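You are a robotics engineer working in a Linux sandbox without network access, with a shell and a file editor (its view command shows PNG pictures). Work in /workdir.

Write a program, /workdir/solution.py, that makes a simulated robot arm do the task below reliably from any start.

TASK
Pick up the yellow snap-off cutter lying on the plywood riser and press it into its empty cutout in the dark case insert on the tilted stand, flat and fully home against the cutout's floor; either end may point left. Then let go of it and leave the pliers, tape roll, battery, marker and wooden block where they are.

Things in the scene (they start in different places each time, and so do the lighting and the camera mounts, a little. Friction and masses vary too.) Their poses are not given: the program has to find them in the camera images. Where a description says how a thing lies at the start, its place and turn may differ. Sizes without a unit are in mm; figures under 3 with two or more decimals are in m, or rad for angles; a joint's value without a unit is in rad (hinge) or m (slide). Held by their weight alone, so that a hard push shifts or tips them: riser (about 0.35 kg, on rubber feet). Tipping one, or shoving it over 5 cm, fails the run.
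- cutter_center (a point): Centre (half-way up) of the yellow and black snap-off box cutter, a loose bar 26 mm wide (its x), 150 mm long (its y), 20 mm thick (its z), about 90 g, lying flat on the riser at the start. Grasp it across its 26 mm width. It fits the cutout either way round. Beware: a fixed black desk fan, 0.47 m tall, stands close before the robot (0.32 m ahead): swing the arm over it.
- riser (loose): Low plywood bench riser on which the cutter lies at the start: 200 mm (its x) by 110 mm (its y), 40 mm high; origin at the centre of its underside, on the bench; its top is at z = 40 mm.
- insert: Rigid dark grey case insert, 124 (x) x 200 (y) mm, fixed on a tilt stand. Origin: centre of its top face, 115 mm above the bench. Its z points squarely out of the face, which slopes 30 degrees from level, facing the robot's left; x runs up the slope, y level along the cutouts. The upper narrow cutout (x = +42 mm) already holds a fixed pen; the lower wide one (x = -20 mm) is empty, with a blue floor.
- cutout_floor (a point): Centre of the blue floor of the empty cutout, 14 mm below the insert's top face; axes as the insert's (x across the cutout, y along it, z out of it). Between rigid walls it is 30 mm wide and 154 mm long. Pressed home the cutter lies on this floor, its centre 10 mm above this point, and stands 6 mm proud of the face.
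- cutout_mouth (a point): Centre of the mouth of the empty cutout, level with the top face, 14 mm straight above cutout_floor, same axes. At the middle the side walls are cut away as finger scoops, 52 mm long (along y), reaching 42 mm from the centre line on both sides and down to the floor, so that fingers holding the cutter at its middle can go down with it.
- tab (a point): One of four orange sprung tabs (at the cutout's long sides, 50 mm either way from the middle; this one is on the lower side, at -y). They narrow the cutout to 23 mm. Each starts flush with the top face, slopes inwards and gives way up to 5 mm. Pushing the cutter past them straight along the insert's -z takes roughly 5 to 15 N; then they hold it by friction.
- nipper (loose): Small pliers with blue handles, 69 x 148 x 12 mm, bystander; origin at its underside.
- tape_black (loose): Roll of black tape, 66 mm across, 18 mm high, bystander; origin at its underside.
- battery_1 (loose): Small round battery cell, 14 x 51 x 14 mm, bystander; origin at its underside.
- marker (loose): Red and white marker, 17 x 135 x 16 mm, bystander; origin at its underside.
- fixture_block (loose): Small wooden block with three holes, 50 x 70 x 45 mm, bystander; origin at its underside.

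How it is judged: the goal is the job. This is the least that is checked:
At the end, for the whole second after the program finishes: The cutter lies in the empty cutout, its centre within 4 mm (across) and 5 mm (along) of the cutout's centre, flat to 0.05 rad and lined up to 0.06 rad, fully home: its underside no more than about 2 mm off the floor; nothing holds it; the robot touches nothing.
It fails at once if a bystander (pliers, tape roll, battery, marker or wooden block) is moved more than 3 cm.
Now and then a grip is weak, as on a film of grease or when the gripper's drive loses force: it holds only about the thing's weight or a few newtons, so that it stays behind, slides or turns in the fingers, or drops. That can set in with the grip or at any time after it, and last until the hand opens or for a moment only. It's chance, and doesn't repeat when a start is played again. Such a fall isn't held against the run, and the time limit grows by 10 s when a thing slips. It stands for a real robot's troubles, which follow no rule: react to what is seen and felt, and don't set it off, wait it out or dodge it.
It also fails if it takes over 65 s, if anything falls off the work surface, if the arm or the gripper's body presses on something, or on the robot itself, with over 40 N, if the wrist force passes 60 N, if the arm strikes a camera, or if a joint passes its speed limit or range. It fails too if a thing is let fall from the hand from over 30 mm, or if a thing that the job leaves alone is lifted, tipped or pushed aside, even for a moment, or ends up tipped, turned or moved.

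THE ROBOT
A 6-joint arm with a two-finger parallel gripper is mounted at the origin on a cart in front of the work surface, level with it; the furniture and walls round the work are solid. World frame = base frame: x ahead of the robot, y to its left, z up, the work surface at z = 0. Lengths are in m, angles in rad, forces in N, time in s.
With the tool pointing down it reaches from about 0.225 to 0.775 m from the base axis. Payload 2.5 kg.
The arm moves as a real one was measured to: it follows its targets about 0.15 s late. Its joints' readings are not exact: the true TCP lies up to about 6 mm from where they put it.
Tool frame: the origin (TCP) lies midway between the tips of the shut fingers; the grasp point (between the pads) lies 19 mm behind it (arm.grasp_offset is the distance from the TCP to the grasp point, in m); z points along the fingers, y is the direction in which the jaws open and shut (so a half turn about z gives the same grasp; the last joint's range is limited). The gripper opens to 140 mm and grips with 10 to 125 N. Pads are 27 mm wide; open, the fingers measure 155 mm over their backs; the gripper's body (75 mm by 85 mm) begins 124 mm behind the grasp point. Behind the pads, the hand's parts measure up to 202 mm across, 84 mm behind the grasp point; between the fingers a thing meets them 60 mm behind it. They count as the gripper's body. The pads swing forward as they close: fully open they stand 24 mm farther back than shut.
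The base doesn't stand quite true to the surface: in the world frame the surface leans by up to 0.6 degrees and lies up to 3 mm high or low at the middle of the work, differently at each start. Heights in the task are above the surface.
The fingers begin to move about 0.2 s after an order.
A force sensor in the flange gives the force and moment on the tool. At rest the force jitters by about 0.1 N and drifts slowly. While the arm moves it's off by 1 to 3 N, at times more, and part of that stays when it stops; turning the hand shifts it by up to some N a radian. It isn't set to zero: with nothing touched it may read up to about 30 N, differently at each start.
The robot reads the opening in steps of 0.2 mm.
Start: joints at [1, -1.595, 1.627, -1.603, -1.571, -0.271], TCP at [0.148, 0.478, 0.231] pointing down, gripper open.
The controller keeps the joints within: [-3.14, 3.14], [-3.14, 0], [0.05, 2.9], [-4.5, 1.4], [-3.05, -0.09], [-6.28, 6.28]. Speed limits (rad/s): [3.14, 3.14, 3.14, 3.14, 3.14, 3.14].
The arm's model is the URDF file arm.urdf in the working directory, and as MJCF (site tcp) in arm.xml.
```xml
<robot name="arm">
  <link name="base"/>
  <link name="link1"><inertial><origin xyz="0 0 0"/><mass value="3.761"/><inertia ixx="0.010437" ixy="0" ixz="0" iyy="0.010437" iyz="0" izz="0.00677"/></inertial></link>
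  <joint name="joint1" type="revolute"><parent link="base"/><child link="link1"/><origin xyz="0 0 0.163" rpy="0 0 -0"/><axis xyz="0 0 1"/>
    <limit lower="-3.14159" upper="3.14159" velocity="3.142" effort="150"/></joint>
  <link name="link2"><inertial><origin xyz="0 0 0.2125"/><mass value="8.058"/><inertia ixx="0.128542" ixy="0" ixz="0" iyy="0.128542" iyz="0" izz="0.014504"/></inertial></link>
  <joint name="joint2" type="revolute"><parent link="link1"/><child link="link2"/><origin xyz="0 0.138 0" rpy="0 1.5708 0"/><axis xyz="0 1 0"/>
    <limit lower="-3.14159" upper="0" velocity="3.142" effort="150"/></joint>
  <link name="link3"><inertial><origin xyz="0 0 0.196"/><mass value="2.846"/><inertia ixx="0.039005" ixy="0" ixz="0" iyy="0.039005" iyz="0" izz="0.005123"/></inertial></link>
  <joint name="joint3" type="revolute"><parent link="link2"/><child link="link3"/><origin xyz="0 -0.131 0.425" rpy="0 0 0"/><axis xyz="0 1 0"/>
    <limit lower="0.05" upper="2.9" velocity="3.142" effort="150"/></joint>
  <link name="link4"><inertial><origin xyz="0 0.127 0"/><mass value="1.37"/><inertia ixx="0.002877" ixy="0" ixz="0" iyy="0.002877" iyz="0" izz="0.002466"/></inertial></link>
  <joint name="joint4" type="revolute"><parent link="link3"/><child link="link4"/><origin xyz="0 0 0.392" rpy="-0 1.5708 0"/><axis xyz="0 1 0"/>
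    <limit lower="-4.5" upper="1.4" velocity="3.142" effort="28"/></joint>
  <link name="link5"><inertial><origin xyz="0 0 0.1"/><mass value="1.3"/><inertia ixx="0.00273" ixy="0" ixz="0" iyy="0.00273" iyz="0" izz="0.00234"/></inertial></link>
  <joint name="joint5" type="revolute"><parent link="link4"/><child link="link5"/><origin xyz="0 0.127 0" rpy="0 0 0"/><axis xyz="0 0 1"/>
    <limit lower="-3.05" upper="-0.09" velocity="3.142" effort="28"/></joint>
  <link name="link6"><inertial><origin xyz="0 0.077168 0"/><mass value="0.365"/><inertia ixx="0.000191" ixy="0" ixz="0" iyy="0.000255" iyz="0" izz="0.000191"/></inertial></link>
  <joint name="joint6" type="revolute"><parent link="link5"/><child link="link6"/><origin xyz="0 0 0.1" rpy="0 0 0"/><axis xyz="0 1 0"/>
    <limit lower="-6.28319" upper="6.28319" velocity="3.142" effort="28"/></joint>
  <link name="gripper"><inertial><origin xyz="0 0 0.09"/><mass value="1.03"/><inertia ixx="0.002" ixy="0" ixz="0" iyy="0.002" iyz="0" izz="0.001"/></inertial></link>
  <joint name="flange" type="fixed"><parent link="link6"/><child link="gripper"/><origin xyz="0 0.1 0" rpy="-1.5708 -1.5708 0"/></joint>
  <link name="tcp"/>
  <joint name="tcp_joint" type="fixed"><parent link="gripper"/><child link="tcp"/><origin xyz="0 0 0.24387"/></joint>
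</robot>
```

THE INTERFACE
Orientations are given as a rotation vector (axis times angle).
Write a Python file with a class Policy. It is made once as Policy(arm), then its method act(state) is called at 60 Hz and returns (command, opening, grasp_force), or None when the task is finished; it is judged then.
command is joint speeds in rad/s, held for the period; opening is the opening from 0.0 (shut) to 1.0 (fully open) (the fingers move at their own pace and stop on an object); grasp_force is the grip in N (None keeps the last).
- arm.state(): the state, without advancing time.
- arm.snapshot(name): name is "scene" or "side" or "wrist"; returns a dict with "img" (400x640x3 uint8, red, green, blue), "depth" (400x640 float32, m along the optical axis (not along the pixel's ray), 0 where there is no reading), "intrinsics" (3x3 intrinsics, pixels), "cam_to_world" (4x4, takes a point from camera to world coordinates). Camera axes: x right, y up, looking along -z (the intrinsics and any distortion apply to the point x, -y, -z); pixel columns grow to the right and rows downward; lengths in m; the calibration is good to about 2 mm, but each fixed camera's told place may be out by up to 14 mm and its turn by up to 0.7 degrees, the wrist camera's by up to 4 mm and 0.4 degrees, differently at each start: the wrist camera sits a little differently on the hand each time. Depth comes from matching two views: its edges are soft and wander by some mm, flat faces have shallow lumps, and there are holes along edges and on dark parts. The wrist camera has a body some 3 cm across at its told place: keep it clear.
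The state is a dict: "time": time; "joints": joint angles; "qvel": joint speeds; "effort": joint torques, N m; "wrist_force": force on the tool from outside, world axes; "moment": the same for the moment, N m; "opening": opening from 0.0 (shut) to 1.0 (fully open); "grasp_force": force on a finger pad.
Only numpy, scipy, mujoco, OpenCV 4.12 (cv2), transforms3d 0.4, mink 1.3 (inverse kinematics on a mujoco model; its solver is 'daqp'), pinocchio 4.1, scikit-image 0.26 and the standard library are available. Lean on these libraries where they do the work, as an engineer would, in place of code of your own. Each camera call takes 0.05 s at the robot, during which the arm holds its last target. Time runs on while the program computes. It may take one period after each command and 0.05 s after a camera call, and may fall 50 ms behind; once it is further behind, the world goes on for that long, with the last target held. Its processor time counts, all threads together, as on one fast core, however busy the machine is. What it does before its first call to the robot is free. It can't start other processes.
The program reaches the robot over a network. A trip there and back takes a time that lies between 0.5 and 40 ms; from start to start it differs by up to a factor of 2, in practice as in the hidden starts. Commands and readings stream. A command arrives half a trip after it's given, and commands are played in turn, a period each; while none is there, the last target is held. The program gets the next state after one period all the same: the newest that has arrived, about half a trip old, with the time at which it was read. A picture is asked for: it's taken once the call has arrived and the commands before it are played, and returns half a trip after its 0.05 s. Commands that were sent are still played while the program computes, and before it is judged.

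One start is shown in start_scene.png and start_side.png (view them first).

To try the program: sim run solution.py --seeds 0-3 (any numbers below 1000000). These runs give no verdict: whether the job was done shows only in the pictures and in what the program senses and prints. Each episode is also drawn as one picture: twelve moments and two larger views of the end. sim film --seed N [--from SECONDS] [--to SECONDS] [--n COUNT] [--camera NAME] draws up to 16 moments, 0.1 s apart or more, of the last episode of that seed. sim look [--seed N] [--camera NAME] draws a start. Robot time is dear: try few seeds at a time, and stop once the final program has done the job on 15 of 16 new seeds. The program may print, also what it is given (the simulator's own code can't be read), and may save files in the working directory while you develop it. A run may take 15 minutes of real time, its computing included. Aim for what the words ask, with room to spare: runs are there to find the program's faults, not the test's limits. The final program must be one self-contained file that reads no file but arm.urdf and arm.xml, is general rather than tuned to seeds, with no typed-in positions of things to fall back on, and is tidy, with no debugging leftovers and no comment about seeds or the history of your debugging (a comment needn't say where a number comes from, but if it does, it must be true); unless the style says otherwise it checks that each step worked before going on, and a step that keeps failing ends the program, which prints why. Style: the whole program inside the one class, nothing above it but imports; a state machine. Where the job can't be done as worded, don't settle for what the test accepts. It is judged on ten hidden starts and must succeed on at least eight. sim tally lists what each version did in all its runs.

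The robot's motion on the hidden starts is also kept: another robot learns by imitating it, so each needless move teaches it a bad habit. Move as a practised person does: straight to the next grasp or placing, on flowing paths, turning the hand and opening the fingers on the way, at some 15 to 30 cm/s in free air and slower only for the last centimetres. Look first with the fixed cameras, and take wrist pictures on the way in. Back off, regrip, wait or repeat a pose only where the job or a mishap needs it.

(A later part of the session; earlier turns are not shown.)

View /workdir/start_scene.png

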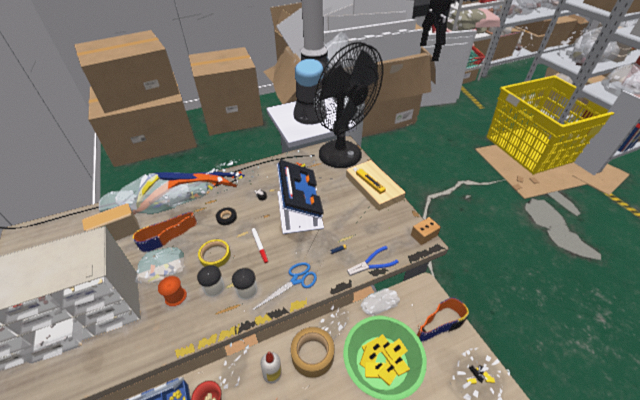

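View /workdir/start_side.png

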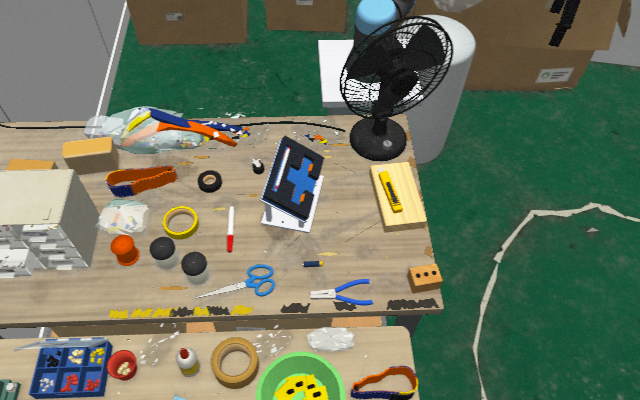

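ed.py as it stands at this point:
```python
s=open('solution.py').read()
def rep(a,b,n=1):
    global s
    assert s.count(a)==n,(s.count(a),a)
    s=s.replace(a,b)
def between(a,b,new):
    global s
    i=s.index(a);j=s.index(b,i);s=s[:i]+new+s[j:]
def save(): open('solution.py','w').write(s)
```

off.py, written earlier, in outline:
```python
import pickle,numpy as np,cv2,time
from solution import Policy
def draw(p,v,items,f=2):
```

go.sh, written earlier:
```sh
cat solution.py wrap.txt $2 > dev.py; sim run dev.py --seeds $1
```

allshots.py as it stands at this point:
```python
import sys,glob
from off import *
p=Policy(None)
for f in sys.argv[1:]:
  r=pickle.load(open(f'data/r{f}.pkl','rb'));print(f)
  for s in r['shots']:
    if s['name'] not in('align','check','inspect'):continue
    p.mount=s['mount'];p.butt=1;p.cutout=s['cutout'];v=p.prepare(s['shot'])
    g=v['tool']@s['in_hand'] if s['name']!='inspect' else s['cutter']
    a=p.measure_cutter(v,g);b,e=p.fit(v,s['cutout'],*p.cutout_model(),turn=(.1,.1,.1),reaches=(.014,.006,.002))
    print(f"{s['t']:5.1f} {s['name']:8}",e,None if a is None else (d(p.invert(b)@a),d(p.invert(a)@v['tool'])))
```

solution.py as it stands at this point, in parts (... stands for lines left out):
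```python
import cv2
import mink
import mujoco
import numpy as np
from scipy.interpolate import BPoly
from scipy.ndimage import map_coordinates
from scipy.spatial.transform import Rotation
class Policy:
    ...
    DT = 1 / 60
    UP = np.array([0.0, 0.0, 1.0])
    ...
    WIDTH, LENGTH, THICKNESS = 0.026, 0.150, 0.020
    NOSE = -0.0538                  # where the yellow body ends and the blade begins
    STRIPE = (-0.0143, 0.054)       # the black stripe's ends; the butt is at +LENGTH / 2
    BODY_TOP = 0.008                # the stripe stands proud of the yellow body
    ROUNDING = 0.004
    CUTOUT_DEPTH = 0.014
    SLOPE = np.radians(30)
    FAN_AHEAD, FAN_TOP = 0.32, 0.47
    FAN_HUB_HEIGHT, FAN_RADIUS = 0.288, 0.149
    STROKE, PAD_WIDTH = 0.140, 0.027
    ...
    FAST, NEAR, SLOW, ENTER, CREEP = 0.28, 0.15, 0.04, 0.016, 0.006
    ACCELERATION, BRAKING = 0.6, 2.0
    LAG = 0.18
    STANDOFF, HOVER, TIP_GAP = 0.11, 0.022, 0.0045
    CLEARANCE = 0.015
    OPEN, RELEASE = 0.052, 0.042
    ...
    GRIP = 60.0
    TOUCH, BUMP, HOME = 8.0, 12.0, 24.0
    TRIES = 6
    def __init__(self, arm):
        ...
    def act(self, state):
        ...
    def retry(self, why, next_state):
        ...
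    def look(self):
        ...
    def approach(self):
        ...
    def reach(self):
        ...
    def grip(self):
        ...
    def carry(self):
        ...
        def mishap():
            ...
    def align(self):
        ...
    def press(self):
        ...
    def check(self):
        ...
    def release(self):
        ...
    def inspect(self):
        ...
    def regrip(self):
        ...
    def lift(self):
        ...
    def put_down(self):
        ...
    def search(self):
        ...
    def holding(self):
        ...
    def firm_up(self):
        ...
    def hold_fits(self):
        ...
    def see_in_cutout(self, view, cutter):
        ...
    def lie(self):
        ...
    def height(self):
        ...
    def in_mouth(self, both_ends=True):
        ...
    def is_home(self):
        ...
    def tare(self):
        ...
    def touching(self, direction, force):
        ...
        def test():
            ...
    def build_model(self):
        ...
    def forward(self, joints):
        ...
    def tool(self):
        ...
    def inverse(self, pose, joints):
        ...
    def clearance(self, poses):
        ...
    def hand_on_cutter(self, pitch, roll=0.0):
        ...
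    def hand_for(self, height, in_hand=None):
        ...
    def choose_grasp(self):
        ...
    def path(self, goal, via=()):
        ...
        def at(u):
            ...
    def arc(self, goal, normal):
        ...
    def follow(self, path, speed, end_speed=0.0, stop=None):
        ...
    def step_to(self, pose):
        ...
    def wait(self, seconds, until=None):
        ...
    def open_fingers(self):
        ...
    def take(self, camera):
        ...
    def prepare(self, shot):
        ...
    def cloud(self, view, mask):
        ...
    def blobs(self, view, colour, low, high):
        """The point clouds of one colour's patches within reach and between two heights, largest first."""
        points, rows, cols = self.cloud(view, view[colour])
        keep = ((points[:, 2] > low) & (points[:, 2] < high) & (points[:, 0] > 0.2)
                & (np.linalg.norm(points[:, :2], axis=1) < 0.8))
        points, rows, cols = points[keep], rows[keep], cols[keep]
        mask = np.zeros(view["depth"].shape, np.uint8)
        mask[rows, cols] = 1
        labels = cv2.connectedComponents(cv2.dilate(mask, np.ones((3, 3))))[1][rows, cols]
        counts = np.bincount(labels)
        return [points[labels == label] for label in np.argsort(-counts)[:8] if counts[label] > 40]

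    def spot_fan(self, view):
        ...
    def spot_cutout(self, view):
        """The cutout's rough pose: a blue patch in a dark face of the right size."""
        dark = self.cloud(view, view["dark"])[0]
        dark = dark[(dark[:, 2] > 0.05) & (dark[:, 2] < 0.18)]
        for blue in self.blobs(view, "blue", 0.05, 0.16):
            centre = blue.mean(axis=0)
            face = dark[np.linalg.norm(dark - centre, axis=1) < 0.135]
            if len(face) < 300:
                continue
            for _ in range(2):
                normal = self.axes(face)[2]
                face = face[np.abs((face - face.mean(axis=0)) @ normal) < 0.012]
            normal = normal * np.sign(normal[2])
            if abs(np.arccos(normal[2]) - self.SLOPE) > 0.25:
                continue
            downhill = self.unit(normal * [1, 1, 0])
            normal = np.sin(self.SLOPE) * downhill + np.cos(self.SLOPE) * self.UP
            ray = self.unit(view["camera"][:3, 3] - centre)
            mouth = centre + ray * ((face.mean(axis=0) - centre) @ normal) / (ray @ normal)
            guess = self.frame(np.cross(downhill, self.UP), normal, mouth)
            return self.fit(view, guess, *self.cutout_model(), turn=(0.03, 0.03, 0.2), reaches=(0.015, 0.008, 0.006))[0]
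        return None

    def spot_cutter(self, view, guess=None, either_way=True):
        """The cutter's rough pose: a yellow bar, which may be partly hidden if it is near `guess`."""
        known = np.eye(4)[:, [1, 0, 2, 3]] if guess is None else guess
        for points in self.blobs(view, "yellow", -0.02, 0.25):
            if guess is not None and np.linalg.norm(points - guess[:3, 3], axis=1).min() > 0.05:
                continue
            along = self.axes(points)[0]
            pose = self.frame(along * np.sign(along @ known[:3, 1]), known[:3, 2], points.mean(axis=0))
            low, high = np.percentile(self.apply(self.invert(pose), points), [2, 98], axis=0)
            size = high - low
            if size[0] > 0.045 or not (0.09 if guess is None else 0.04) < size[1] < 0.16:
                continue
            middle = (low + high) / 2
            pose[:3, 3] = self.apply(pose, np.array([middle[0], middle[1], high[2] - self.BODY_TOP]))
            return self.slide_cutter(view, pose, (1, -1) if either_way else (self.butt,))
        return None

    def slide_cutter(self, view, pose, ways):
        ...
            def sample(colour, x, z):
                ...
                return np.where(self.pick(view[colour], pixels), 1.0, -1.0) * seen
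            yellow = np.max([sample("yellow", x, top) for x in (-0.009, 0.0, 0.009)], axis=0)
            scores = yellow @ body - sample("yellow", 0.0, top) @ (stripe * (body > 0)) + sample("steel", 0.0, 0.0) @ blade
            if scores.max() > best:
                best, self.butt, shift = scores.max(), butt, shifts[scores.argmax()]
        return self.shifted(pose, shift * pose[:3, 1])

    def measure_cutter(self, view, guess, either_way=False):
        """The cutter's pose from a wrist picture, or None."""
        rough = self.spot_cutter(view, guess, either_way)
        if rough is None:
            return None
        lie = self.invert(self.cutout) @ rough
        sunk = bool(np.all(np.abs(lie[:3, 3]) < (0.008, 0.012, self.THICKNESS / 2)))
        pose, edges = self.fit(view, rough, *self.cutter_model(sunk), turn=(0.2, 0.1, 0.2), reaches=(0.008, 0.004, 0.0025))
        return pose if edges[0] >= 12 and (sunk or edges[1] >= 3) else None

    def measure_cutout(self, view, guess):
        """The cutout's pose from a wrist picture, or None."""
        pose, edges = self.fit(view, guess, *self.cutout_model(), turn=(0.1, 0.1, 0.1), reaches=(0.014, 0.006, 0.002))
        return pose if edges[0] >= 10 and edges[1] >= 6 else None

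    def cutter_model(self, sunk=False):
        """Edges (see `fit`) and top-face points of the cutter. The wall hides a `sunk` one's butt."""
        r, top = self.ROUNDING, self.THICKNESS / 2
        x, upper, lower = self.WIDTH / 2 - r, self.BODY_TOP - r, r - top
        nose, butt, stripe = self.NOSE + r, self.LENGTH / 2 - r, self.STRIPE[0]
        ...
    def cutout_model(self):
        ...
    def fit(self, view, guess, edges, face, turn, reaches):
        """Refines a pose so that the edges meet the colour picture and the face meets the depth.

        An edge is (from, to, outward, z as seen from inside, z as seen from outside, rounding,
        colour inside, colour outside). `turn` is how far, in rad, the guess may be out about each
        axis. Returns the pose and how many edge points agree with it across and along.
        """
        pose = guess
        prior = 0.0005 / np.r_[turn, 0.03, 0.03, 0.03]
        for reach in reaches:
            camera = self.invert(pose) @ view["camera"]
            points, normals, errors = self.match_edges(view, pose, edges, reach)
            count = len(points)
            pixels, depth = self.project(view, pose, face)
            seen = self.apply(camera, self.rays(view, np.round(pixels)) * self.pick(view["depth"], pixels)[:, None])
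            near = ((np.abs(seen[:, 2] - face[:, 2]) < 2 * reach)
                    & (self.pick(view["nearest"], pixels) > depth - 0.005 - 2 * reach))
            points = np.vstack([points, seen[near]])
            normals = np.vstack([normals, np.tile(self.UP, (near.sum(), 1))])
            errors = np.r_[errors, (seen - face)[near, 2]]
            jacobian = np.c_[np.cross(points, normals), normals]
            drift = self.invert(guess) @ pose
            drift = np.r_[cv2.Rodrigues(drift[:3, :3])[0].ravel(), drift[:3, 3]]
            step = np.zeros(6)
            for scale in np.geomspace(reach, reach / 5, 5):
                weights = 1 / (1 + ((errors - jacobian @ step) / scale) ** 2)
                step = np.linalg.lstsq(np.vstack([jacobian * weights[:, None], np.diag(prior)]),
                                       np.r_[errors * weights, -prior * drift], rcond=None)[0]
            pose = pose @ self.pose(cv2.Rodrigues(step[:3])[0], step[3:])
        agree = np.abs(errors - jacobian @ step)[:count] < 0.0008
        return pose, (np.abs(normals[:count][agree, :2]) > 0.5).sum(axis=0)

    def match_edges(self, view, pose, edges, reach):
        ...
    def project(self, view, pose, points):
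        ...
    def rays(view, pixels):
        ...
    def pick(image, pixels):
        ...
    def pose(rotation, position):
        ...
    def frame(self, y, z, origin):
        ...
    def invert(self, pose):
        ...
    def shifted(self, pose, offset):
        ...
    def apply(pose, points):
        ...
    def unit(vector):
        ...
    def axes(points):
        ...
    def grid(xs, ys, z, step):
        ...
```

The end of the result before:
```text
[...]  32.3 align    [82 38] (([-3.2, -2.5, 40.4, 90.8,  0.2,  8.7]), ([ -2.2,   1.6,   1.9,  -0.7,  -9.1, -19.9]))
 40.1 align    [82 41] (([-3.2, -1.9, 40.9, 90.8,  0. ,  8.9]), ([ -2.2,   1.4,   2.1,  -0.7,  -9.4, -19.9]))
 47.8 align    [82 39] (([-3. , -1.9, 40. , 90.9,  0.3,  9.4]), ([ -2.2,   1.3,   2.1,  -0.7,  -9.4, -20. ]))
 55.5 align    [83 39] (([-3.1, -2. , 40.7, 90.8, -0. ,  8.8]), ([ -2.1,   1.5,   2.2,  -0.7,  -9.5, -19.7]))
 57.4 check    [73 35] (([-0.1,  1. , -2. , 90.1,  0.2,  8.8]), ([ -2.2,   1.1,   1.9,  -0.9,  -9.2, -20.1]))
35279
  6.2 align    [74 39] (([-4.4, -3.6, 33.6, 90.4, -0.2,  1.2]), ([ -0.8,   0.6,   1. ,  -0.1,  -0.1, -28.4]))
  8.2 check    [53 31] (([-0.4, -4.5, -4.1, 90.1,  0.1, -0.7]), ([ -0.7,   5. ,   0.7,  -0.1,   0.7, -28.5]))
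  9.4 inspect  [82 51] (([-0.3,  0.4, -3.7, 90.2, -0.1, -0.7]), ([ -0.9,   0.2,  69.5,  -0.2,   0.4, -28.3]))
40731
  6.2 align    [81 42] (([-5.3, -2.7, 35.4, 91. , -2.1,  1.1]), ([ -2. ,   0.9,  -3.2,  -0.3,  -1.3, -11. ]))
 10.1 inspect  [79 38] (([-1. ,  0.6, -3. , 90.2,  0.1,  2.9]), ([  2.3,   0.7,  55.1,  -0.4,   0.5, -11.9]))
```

```bash
cd /workdir; python - <<'E'
from ed import *
rep('''        sunk = bool(np.all(np.abs(lie[:3, 3]) < (0.008, 0.012, self.THICKNESS / 2)))
''','''        sunk = bool(np.all(np.abs(lie[:3, 3]) < (0.008, 0.012, 0.007)))
        if sunk:
            rough = self.shifted(rough, -lie[1, 3] * self.cutout[:3, 1])
''')
rep("[:count] < 0.0008","[:count] < reach / 3")
rep('''            return self.fit(view, guess, *self.cutout_model(), turn=(0.03, 0.03, 0.2), reaches=(0.015, 0.008, 0.006))[0]
''','''            pose, edges = self.fit(view, guess, *self.cutout_model(), turn=(0.03, 0.03, 0.2), reaches=(0.015, 0.008, 0.006))
            print(edges)
            if edges.sum() >= 70:
                return pose
''')
save()
E
python off.py | head -48 | grep -v '^  '|cut -c1-110; sed -i '/print(edges)/d' solution.py;python allshots.py 35279
```

```text
[77 55]
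0 scene None 1 [ 595.  -261.4  125.   -16.    -0.2   27.8] [362.3  -5.2 288.  102.7   0.   -0. ] 0.065
[88 84]
0 side [604.2 -18.   58.3  -8.8  -1.1   0. ] 1 [ 591.8 -258.4  106.2  -15.7   -0.8   29.7] [341.6   9.3 288.  
[53  0]
[4 2]
1 scene [576.1 -42.3  42.6  11.8   0.9   0. ] 1 None [359.4  -0.9 288.  104.8   0.   -0. ] 0.08
[80 53]
1 side [582.1 -36.4  48.   12.1   0.    0. ] 1 [ 461.6 -182.6   96.1   -2.9    0.3   31.1] [356.9  10.3 288.  
[54 28]
2 scene [539.7  19.7  51.8  -0.7  -2.1   0. ] 1 [ 498.9 -180.5   97.7  -14.1    1.5   29.8] [357.4   2.4 288. 
[83 74]
2 side [548.6  21.3  39.4  -1.7   1.3   0. ] 1 [ 519.5 -182.6   86.2  -13.7    0.1   30.2] [357.4  20.6 288.  
[0 2]
[0 8]
3 scene [545.4   5.2  46.8  23.3  -2.3   0. ] 1 None [366.6  -3.9 288.  103.6   0.   -0. ] 0.074
[74 63]
3 side [540.7   5.4  53.8  21.7  -2.4   0. ] 1 [ 601.2 -181.5  103.3    5.7   -0.9   31.9] [356.4  10.  288.  
[70 43]
4 scene [528.3 -32.5  66.  -21.8  -4.1   0. ] 1 [ 569.7 -218.4  115.7  -13.9   -0.6   30.1] [352.9  -3.2 288. 
[83 75]
4 side [533.9 -37.1  63.8 -22.5  -2.6   0. ] 1 [ 582.4 -224.9  112.9  -14.    -0.5   31.1] [357.8  -5.8 288.  
[74 46]
5 scene [510.9 -78.5  61.5 -17.8  -2.4   0. ] 1 [ 591.5 -258.7  113.5   -9.2    0.6   28.5] [367.4 -16.6 288. 
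[85 69]
5 side [499.2 -65.4  54.3 -17.7  -2.4   0. ] 1 [ 582.4 -249.   100.    -9.2    1.1   29.3] [350.3  -1.5 288.  
[60 35]
6 scene [554.8 -79.5  57.1 -20.9  -1.    0. ] 1 [ 537.4 -219.9  108.8   -7.6    2.4   29.1] [365.7  -5.6 288. 
[82 73]
6 side [553.8 -62.8  51.7 -21.3  -0.9   0. ] 1 [ 544.1 -205.2  101.3   -8.1    0.6   29.7] [365.3  23.7 288.  
[56  9]
7 scene [586.9 -31.8  58.7  -5.1  -0.3   0. ] 1 None [357.9   2.4 288.  103.3   0.   -0. ] 0.085
[80 55]
7 side [587.1 -37.   57.6  -3.1  -2.4   0. ] 1 [ 451.8 -203.9  103.5  -10.6    1.3   31. ] [350.1   5.3 288.  
35279
  6.2 align    [74 39] (array([-4.4, -3.6, 33.6, 90.4, -0.2,  1.2]), array([ -0.8,   0.6,   1. ,  -0.1,  -0.1, -28.4]))
  8.2 check    [49 31] (array([-0.4, -4.5, -4.1, 90.1,  0.1, -0.7]), array([ -0.7,   5. ,   0.7,  -0.1,   0.7, -28.5]))
  9.4 inspect  [82 51] (array([-0.3,  0.4, -3.8, 90.1, -0.1, -0.6]), array([ -0.8,   0.2,  69.5,  -0.2,   0.3, -28.3]))
```

```bash
cd /workdir; python - <<'E'
from off import *
p=Policy(None)
r=pickle.load(open('data/r35279.pkl','rb'))
s=[s for s in r['shots'] if s['name']=='check'][0]
p.mount=s['mount'];p.cutout=s['cutout'];v=p.prepare(s['shot']);g=v['tool']@s['in_hand']
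a=p.spot_cutter(v,g,False);print(d(p.invert(p.cutout)@a))
for R in(.008,.004):print([np.round(p.match_edges(v,g,[k],R)[2]*1e3,1) for k in p.cutter_model(True)[0][:3]])
E
```

```text
[-2.  12.1  9.6 86.1 -1.2 -0. ]
[array([], dtype=float64), array([0.6]), array([0.1, 0.1, 0.1, 0.1, 0.1])]
[array([], dtype=float64), array([0.6]), array([0.1, 0.1, 0.1, 0.1])]
```

```bash
cd /workdir; python - <<'E'
from ed import *
rep('''            low, high = np.percentile(self.apply(self.invert(pose), points), [2, 98], axis=0)''','''            low, top, high = np.percentile(self.apply(self.invert(pose), points), [2, 75, 98], axis=0)''')
rep("high[2] - self.BODY_TOP","top[2] - self.BODY_TOP")
rep('''        points, rows, cols = self.cloud(view, view[colour])
''','''        unblurred = view["nearest"] > 0.97 * view["depth"]
        points, rows, cols = self.cloud(view, view[colour] & unblurred)
''')
save()
E
cat > rough.py <<'E'
import sys
from off import *
p=Policy(None)
for f in sys.argv[1:]:
  r=pickle.load(open(f'data/r{f}.pkl','rb'));print(f)
  for s in r['shots'][:9]:
    if s['name'] not in('align','check','inspect','reach'):continue
    p.mount=s['mount'];p.butt=1;p.cutout=s['cutout'];v=p.prepare(s['shot'])
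    g=v['tool']@s['in_hand'] if s['name'] in('align','check') else s['cutter']
    a=p.measure_cutter(v,g);b=p.spot_cutter(v,g,True)
    print(f"{s['t']:5.1f} {s['name']:8}",d(p.invert(a)@b),p.butt,d(p.invert(p.cutout)@a))
E
python rough.py 03103 35279 40731 08872;python off.py | grep side|cut -c1-110
```

```text
03103
  3.0 reach    [-0.2  3.3  0.5 89.9 -0.8  0.8] 1 [-176.3  -28.3   63.   100.6    6.6  -30.2]
  6.0 align    [ 11.3   7.2   1.4 100.2  -1.   -9.7] 1 [-2.7 -2.2 40.4 90.9  0.   9.5]
 10.8 reach    [ 0.3  2.8  0.4 90.  -0.6  1.1] 1 [-198.8  -22.9   51.2  100.8    6.1  -30.5]
 13.9 align    [ 11.6   7.    1.5 100.1  -1.   -9.4] 1 [-2.8 -2.  40.5 90.9 -0.1  9.1]
 18.6 reach    [ 0.1  2.6  0.4 90.  -0.6  0.9] 1 [-196.4  -22.4   49.3  100.4    5.9  -30.3]
0 side [602.2 -17.7  54.8  -8.8  -1.1   0. ] 1 [ 591.8 -258.4  106.2  -15.7   -0.8   29.7] [341.6   9.3 288.  
1 side [576.3 -37.7  41.6  12.1   0.    0. ] 1 [ 461.6 -182.6   96.1   -2.9    0.3   31.1] [356.9  10.3 288.  
2 side [548.7  21.3  34.1  -1.7   1.3   0. ] 1 [ 519.5 -182.6   86.2  -13.7    0.1   30.2] [357.4  20.6 288.  
3 side [538.7   4.6  49.4  21.7  -2.4   0. ] 1 [ 601.3 -181.6  103.4    5.7   -0.9   31.8] [356.4  10.  288.  
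4 side [529.9 -35.4  57.5 -22.5  -2.6   0. ] 1 [ 582.4 -224.9  112.9  -14.    -0.5   31.1] [357.8  -5.8 288.  
5 side [495.2 -64.1  50.  -17.7  -2.4   0. ] 1 [ 582.4 -249.   100.    -9.2    1.1   29.3] [350.3  -1.5 288.  
6 side [550.  -61.3  46.5 -21.3  -0.9   0. ] 1 [ 544.1 -205.1  101.4   -8.1    0.6   29.7] [365.3  23.7 288.  
7 side [582.9 -36.8  53.5  -3.1  -2.4   0. ] 1 [ 451.8 -203.9  103.5  -10.6    1.3   31. ] [350.1   5.3 288.  
Traceback (most recent call last):
  File "/workdir/rough.py", line 11, in <module>
    print(f"{s['t']:5.1f} {s['name']:8}",d(p.invert(a)@b),p.butt,d(p.invert(p.cutout)@a))
                                           ~~~~~~~~^^^
  File "/workdir/solution.py", line 752, in invert
    return self.pose(pose[:3, :3].T, -pose[:3, :3].T @ pose[:3, 3])
                     ~~~~^^^^^^^^
TypeError: 'NoneType' object is not subscriptable
```

```bash
cd /workdir; python - <<'E'
from ed import *
rep('''        unblurred = view["nearest"] > 0.97 * view["depth"]
        points, rows, cols = self.cloud(view, view[colour] & unblurred)
''','''        points, rows, cols = self.cloud(view, view[colour])
''')
rep('''        counts = np.bincount(labels)
''','''        # Depth is smeared next to anything nearer, such as a finger.
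        sharp = view["nearest"][rows, cols] > 0.97 * view["depth"][rows, cols]
        points, labels = points[sharp], labels[sharp]
        counts = np.bincount(labels)
''')
between("    def measure_cutter","    def measure_cutout",'''    def measure_cutter(self, view, guess, either_way=False):
        """The cutter's pose from a wrist picture, or None. It is sought afresh if it is not at `guess`."""
        pose = None if either_way else self.fit_cutter(view, guess)
        if pose is None:
            rough = self.spot_cutter(view, guess, either_way)
            pose = None if rough is None else self.fit_cutter(view, rough)
        return pose

    def fit_cutter(self, view, guess):
        sunk = bool(np.all(np.abs((self.invert(self.cutout) @ guess)[:3, 3]) < (0.008, 0.012, 0.007)))
        pose, edges = self.fit(view, guess, *self.cutter_model(sunk), turn=(0.2, 0.1, 0.2), reaches=(0.008, 0.004, 0.0025))
        self.dbg = edges
        return pose if edges[0] >= 35 and (sunk or edges[1] >= 3) else None

''')
save()
E
sed -i 's/a=p.measure_cutter(v,g);b=/a=p.measure_cutter(v,g,s["name"]=="reach");b=/; s/p.butt,d/p.butt,p.dbg,d/' rough.py
python rough.py 03103 35279 40731 08872
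```

```text
03103
  3.0 reach    [-0.2  3.3  0.5 89.9 -0.8  0.8] 1 [104  16] [-176.3  -28.3   63.   100.6    6.6  -30.2]
  6.0 align    [ -0.7  33.4   1.   85.1  -0.9 -10. ] -1 [84 15] [-2.7 -2.2 40.4 90.9 -0.   9.7]
 10.8 reach    [ 0.3  2.8  0.4 90.  -0.6  1.1] 1 [102  17] [-198.8  -22.9   51.2  100.8    6.1  -30.5]
 13.9 align    [-0.3 33.   0.9 85.5 -0.8 -9.7] -1 [81 15] [-2.8 -1.9 40.6 90.9 -0.1  9.3]
 18.6 reach    [ 0.1  2.6  0.4 90.  -0.6  0.9] 1 [103  16] [-196.4  -22.4   49.3  100.4    5.9  -30.3]
 21.8 align    [-2.2  5.3  1.5 85.6 -0.9 -9.1] 1 [81 16] [-3.3 -2.1 40.9 90.8 -0.   8.7]
35279
  3.1 reach    [ 0.   3.5  0.7 90.  -0.7  0.5] 1 [103  21] [-146.6  103.5   34.9  103.5    8.7  -30.5]
  6.2 align    [-1.  30.6  0.6 85.8 -1.6 -0. ] -1 [75 14] [-2.9  3.3 40.2 90.3  0.4 -0.3]
  8.2 check    [-3.1  5.2  0.8 85.5 -0.8  1.1] 1 [69  5] [-0.2  0.2 -4.3 89.8  0.3 -1.1]
  9.4 inspect  [ 0.   4.   0.4 89.8 -0.5 -0.4] 1 [100  13] [-0.8  0.4 -3.7 90.1 -0.  -0.4]
40731
  3.2 reach    [ 0.1  1.7  0.4 89.9 -0.   1. ] 1 [104  21] [-221.7  -44.6   69.6   95.9    4.5  -30.4]
  6.2 align    [-3.   1.4  0.6 85.5 -0.3 -1.3] 1 [79 14] [-3.7 -2.3 41.3 90.4 -0.9  1. ]
 10.1 inspect  [-0.   2.8  0.6 89.8 -0.4 -2.9] 1 [103  13] [-1.3  0.7 -2.8 90.3 -0.1  2.9]
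08872
  2.9 reach    [ 0.   3.   0.3 89.6 -0.5  1.3] 1 [101  21] [-189.4  -45.1   57.3  104.4    9.3  -31.3]
  5.9 align    [-3.1  6.4  1.3 85.1 -1.2 -5.6] 1 [71 12] [-6.3 -2.4 40.1 91.   0.4  5.2]
  8.0 check    [-1.2 32.9  0.6 84.4 -0.9 -6.5] -1 [75  4] [ 0.1  0.5 -3.6 90.1  0.1  6.5]
  9.3 check    [-3.7  4.7  0.8 84.7 -0.9 -4.2] 1 [74  4] [-1.   0.6 -3.2 90.7  0.1  4.2]
 10.8 check    [-3.7  5.1  0.9 84.7 -0.7 -3.3] 1 [75  4] [-0.6  0.6 -3.4 90.4 -0.1  3.3]
 12.1 check    [-3.6  4.5  0.7 84.8 -0.7 -2.1] 1 [78  4] [-0.9  0.7 -3.5 90.4  0.1  2.2]
 13.3 inspect  [ 0.3  3.2  0.3 89.7 -0.3  0. ] 1 [98 13] [-0.7  0.6 -2.9 90.2  0.1  2. ]
```

```bash
cd /workdir; sed -i '/self.dbg = edges/d' solution.py; python - <<'E'
s=open('wrap.txt').read()
s=s.replace("            print('\\nfan',s.fan[:3,3].round(3))\n","""            L=s.lie();print('\\nfan',s.fan[:3,3].round(3),'lie mm',(1e3*L[:2,3]).round(1),'h %.1f'%(1e3*s.height()),'roll/pitch/yaw',np.degrees([L[2,0],L[2,1],L[0,1]]).round(1),'hand',np.degrees(np.arcsin(s.in_hand[:2,2])).round(0),'minGrip',min([round(a['grasp_force']) for a,_,n in s.log if n in('carry','align','press')][3:] or [0]))
""")
open('wrap.txt','w').write(s)
E
sed -i 's/a=p.measure_cutter(v,g);/a=p.measure_cutter(v,g,s["name"] in("reach","search"));/' ana.py
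sh go.sh 1,2,4,5
```

```text
seed 1: ran (10.68 s)
  peaks (forces smoothed over 0.04 s; joint_speed as a share of its limit): {'wrist_N': 30.39, 'joint_speed': 0.21}
  printed:
    tag 08872
      0.00 approach;  2.92 reach;  4.22 grip;  4.55 carry;  5.92 align;  6.93 press;  8.05 check;  8.15 release;  9.15 inspect;Done: the cutter is home.
      9.33 end;
    fan [0.355 0.009 0.292] lie mm [-0.4  0.5] h 0.1 roll/pitch/yaw [-1.2 -0.1 -0.2] hand [-16. -11.] minGrip 57
seed 2: ran (10.63 s)
  peaks (forces smoothed over 0.04 s; joint_speed as a share of its limit): {'wrist_N': 29.7, 'joint_speed': 0.21}
  printed:
    tag 03103
      0.00 approach;  3.00 reach;  4.25 grip;  4.58 carry;  5.95 align;  6.88 press;  8.00 check;  8.10 release;  9.10 inspect;Done: the cutter is home.
      9.28 end;
    fan [0.345 0.002 0.306] lie mm [-0.7  0.6] h 0.0 roll/pitch/yaw [-2.6 -0.1 -0.2] hand [-21.  -9.] minGrip 57
seed 4: ran (11.12 s)
  peaks (forces smoothed over 0.04 s; joint_speed as a share of its limit): {'wrist_N': 27.84, 'joint_speed': 0.23}
  printed:
    tag 91383
      0.00 approach;  3.28 reach;  4.65 grip;  4.98 carry;  6.35 align;  7.35 press;  8.48 check;  8.58 release;  9.58 inspect;Done: the cutter is home.
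      9.77 end;
    fan [ 0.359 -0.001  0.281] lie mm [-0.4  0.3] h 0.4 roll/pitch/yaw [-0.4  0.  -0.2] hand [-20.   1.] minGrip 59
seed 5: ran (11.15 s)
  peaks (forces smoothed over 0.04 s; joint_speed as a share of its limit): {'wrist_N': 28.44, 'joint_speed': 0.22}
  printed:
    tag 13690
      0.00 approach;  3.45 reach;  4.80 grip;  5.13 carry;  6.50 align;  7.42 press;  8.52 check;  8.62 release;  9.62 inspect;Done: the cutter is home.
      9.80 end;
    fan [ 0.357 -0.008  0.287] lie mm [-0.2  0.3] h 0.1 roll/pitch/yaw [-0.6 -0.1 -0.3] hand [-21.   0.] minGrip 59
seed 1 drawn, picture: /workdir/pics/film_19_1.png
seed 2 drawn, picture: /workdir/pics/film_19_2.png
seed 4 drawn, picture: /workdir/pics/film_19_4.png
seed 5 drawn, picture: /workdir/pics/film_19_5.png
4 run
```

```bash
cd /workdir; cat > roll.py <<'E'
import sys,glob
from off import *
p=Policy(None)
for f in sys.argv[1:]:
  r=pickle.load(open(f'data/r{f}.pkl','rb'));print(f)
  for s in r['shots'][:9]:
    if s['name'] not in('align','check','inspect','reach'):continue
    p.mount=s['mount'];p.butt=1;p.cutout=s['cutout'];v=p.prepare(s['shot'])
    g=v['tool']@s['in_hand'] if s['name'] in('align','check') else s['cutter']
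    a=p.measure_cutter(v,g,s['name']=='reach')
    W,rr,cc=p.cloud(v,v['depth']>0);P=p.apply(p.invert(a),W);ok=v['nearest'][rr,cc]>v['depth'][rr,cc]-.004
    def slope(m):
        Q=P[m&ok&(abs(P[:,2]-.009)<.004)]
        return np.degrees(np.linalg.lstsq(np.c_[Q[:,:2],np.ones(len(Q))],Q[:,2],rcond=None)[0][0]) if len(Q)>20 else np.nan
    sl=[slope((abs(P[:,0])<.008)&(P[:,1]>-.048)&(P[:,1]<-.02)),slope((abs(P[:,0])<.008)&(P[:,1]>.064)&(P[:,1]<.069)),slope((abs(P[:,0])<.0035)&(P[:,1]>-.01)&(P[:,1]<.05))]
    if s['name']=='reach':
        Q=W[(abs(P[:,0])>.02)&(abs(P[:,0])<.035)&(abs(P[:,1])<.07)&(abs(P[:,2]+.01)<.003)];n=p.axes(Q)[2];n*=np.sign(n[2])
    else: n=p.measure_cutout(v,s['cutout'])[:3,2]
    e=(p.invert(a)@v['camera'])[:3,3]
    print(f"  {s['name']:8} roll vs support {np.degrees(n@a[:3,0]):5.1f} vs jaws {np.degrees(v['tool'][:3,2]@a[:3,0]):5.1f} view {np.degrees(e[0]/e[2]):5.1f} depth-resid",np.round(sl,1),[round(float(np.median(e))*1000,2) for e in (p.match_edges(v,a,[k],.002)[2] for k in p.cutter_model()[0][3:])])
E
python -W ignore roll.py 03103 08872 91383 13690 35279 40731
```

```text
03103
  reach    roll vs support  -0.6 vs jaws  -8.6 view   6.2 depth-resid [0.2 6.6 4.8] [-0.11, 0.16, -0.04, 0.27]
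  align    roll vs support  -1.1 vs jaws  -8.6 view  16.7 depth-resid [1.7 0.2 0.5] [-0.32, 0.21, -0.25, 0.26]
  check    roll vs support  -1.3 vs jaws  -7.7 view  15.9 depth-resid [4.7 1.  3.3] [-0.58, 0.31, -0.27, 0.22]
  inspect  roll vs support  -2.6 vs jaws  -6.7 view  10.2 depth-resid [1.9 2.9 3.6] [-0.4, 0.18, -0.42, 0.3]
08872
  reach    roll vs support  -0.5 vs jaws  -9.5 view  10.3 depth-resid [ 2.1 -0.3 -0.3] [-0.18, 0.12, -0.11, 0.22]
  align    roll vs support   1.6 vs jaws -10.6 view  19.4 depth-resid [-1.2  3.  -0.4] [-0.15, 0.19, -0.3, 0.16]
  check    roll vs support  -0.4 vs jaws -10.2 view  19.1 depth-resid [ 0.1  1.8 -1.2] [-0.48, 0.21, -0.31, 0.26]
  inspect  roll vs support  -1.2 vs jaws  -9.3 view  12.9 depth-resid [2.8 0.2 1.4] [-0.6, 0.15, -0.15, 0.24]
91383
  reach    roll vs support  -1.3 vs jaws   0.6 view   4.3 depth-resid [-0.4  2.5  0.7] [-0.08, 0.1, -0.03, 0.23]
  align    roll vs support  -0.3 vs jaws   0.5 view   7.0 depth-resid [2.5 0.6 2. ] [-0.32, 0.03, -0.08, 0.19]
  check    roll vs support  -0.2 vs jaws   0.8 view   6.7 depth-resid [0.8 1.1 2.4] [-0.36, 0.1, -0.02, 0.17]
  inspect  roll vs support  -0.4 vs jaws   0.8 view   4.9 depth-resid [2.4 1.1 4.3] [-0.42, 0.11, -0.05, 0.15]
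13690
  reach    roll vs support  -0.9 vs jaws   1.1 view   2.4 depth-resid [ 2.4 -1.1  0.2] [-0.1, 0.12, -0.03, 0.25]
  align    roll vs support  -1.4 vs jaws   0.4 view   6.6 depth-resid [ 0.1 -1.1  0.1] [-0.43, 0.05, -0.1, 0.26]
  check    roll vs support  -0.6 vs jaws   1.2 view   5.7 depth-resid [-2.  -2.5  0.5] [-0.51, 0.07, -0.03, 0.22]
  inspect  roll vs support  -0.6 vs jaws   1.0 view   4.3 depth-resid [ 2.8 -1.4 -0.6] [-0.52, 0.11, -0.04, 0.24]
35279
  reach    roll vs support  -0.9 vs jaws  -4.4 view   5.7 depth-resid [0.3 0.9 1.7] [-0.07, 0.17, -0.01, 0.31]
  align    roll vs support   1.2 vs jaws  -0.1 view   8.5 depth-resid [ 1.4  1.4 -0.6] [-0.37, 0.08, -0.14, 0.22]
  check    roll vs support  -1.2 vs jaws   1.0 view   7.1 depth-resid [-1.3  1.7 -1.1] [-0.36, 0.11, -0.12, 0.2]
  inspect  roll vs support  -0.5 vs jaws   0.2 view   5.8 depth-resid [3.2 2.5 1. ] [-0.39, 0.09, -0.1, 0.18]
40731
  reach    roll vs support  -0.6 vs jaws   0.9 view   1.3 depth-resid [-0.2 -1.3 -1.1] [-0.02, 0.09, 0.01, 0.13]
  align    roll vs support   1.1 vs jaws  -1.2 view   7.8 depth-resid [-1.4 -0.4 -0.9] [-0.32, 0.07, -0.18, 0.2]
  inspect  roll vs support   2.9 vs jaws   0.5 view   5.6 depth-resid [0.7 0.5 1.2] [-0.35, 0.05, -0.04, 0.21]
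```

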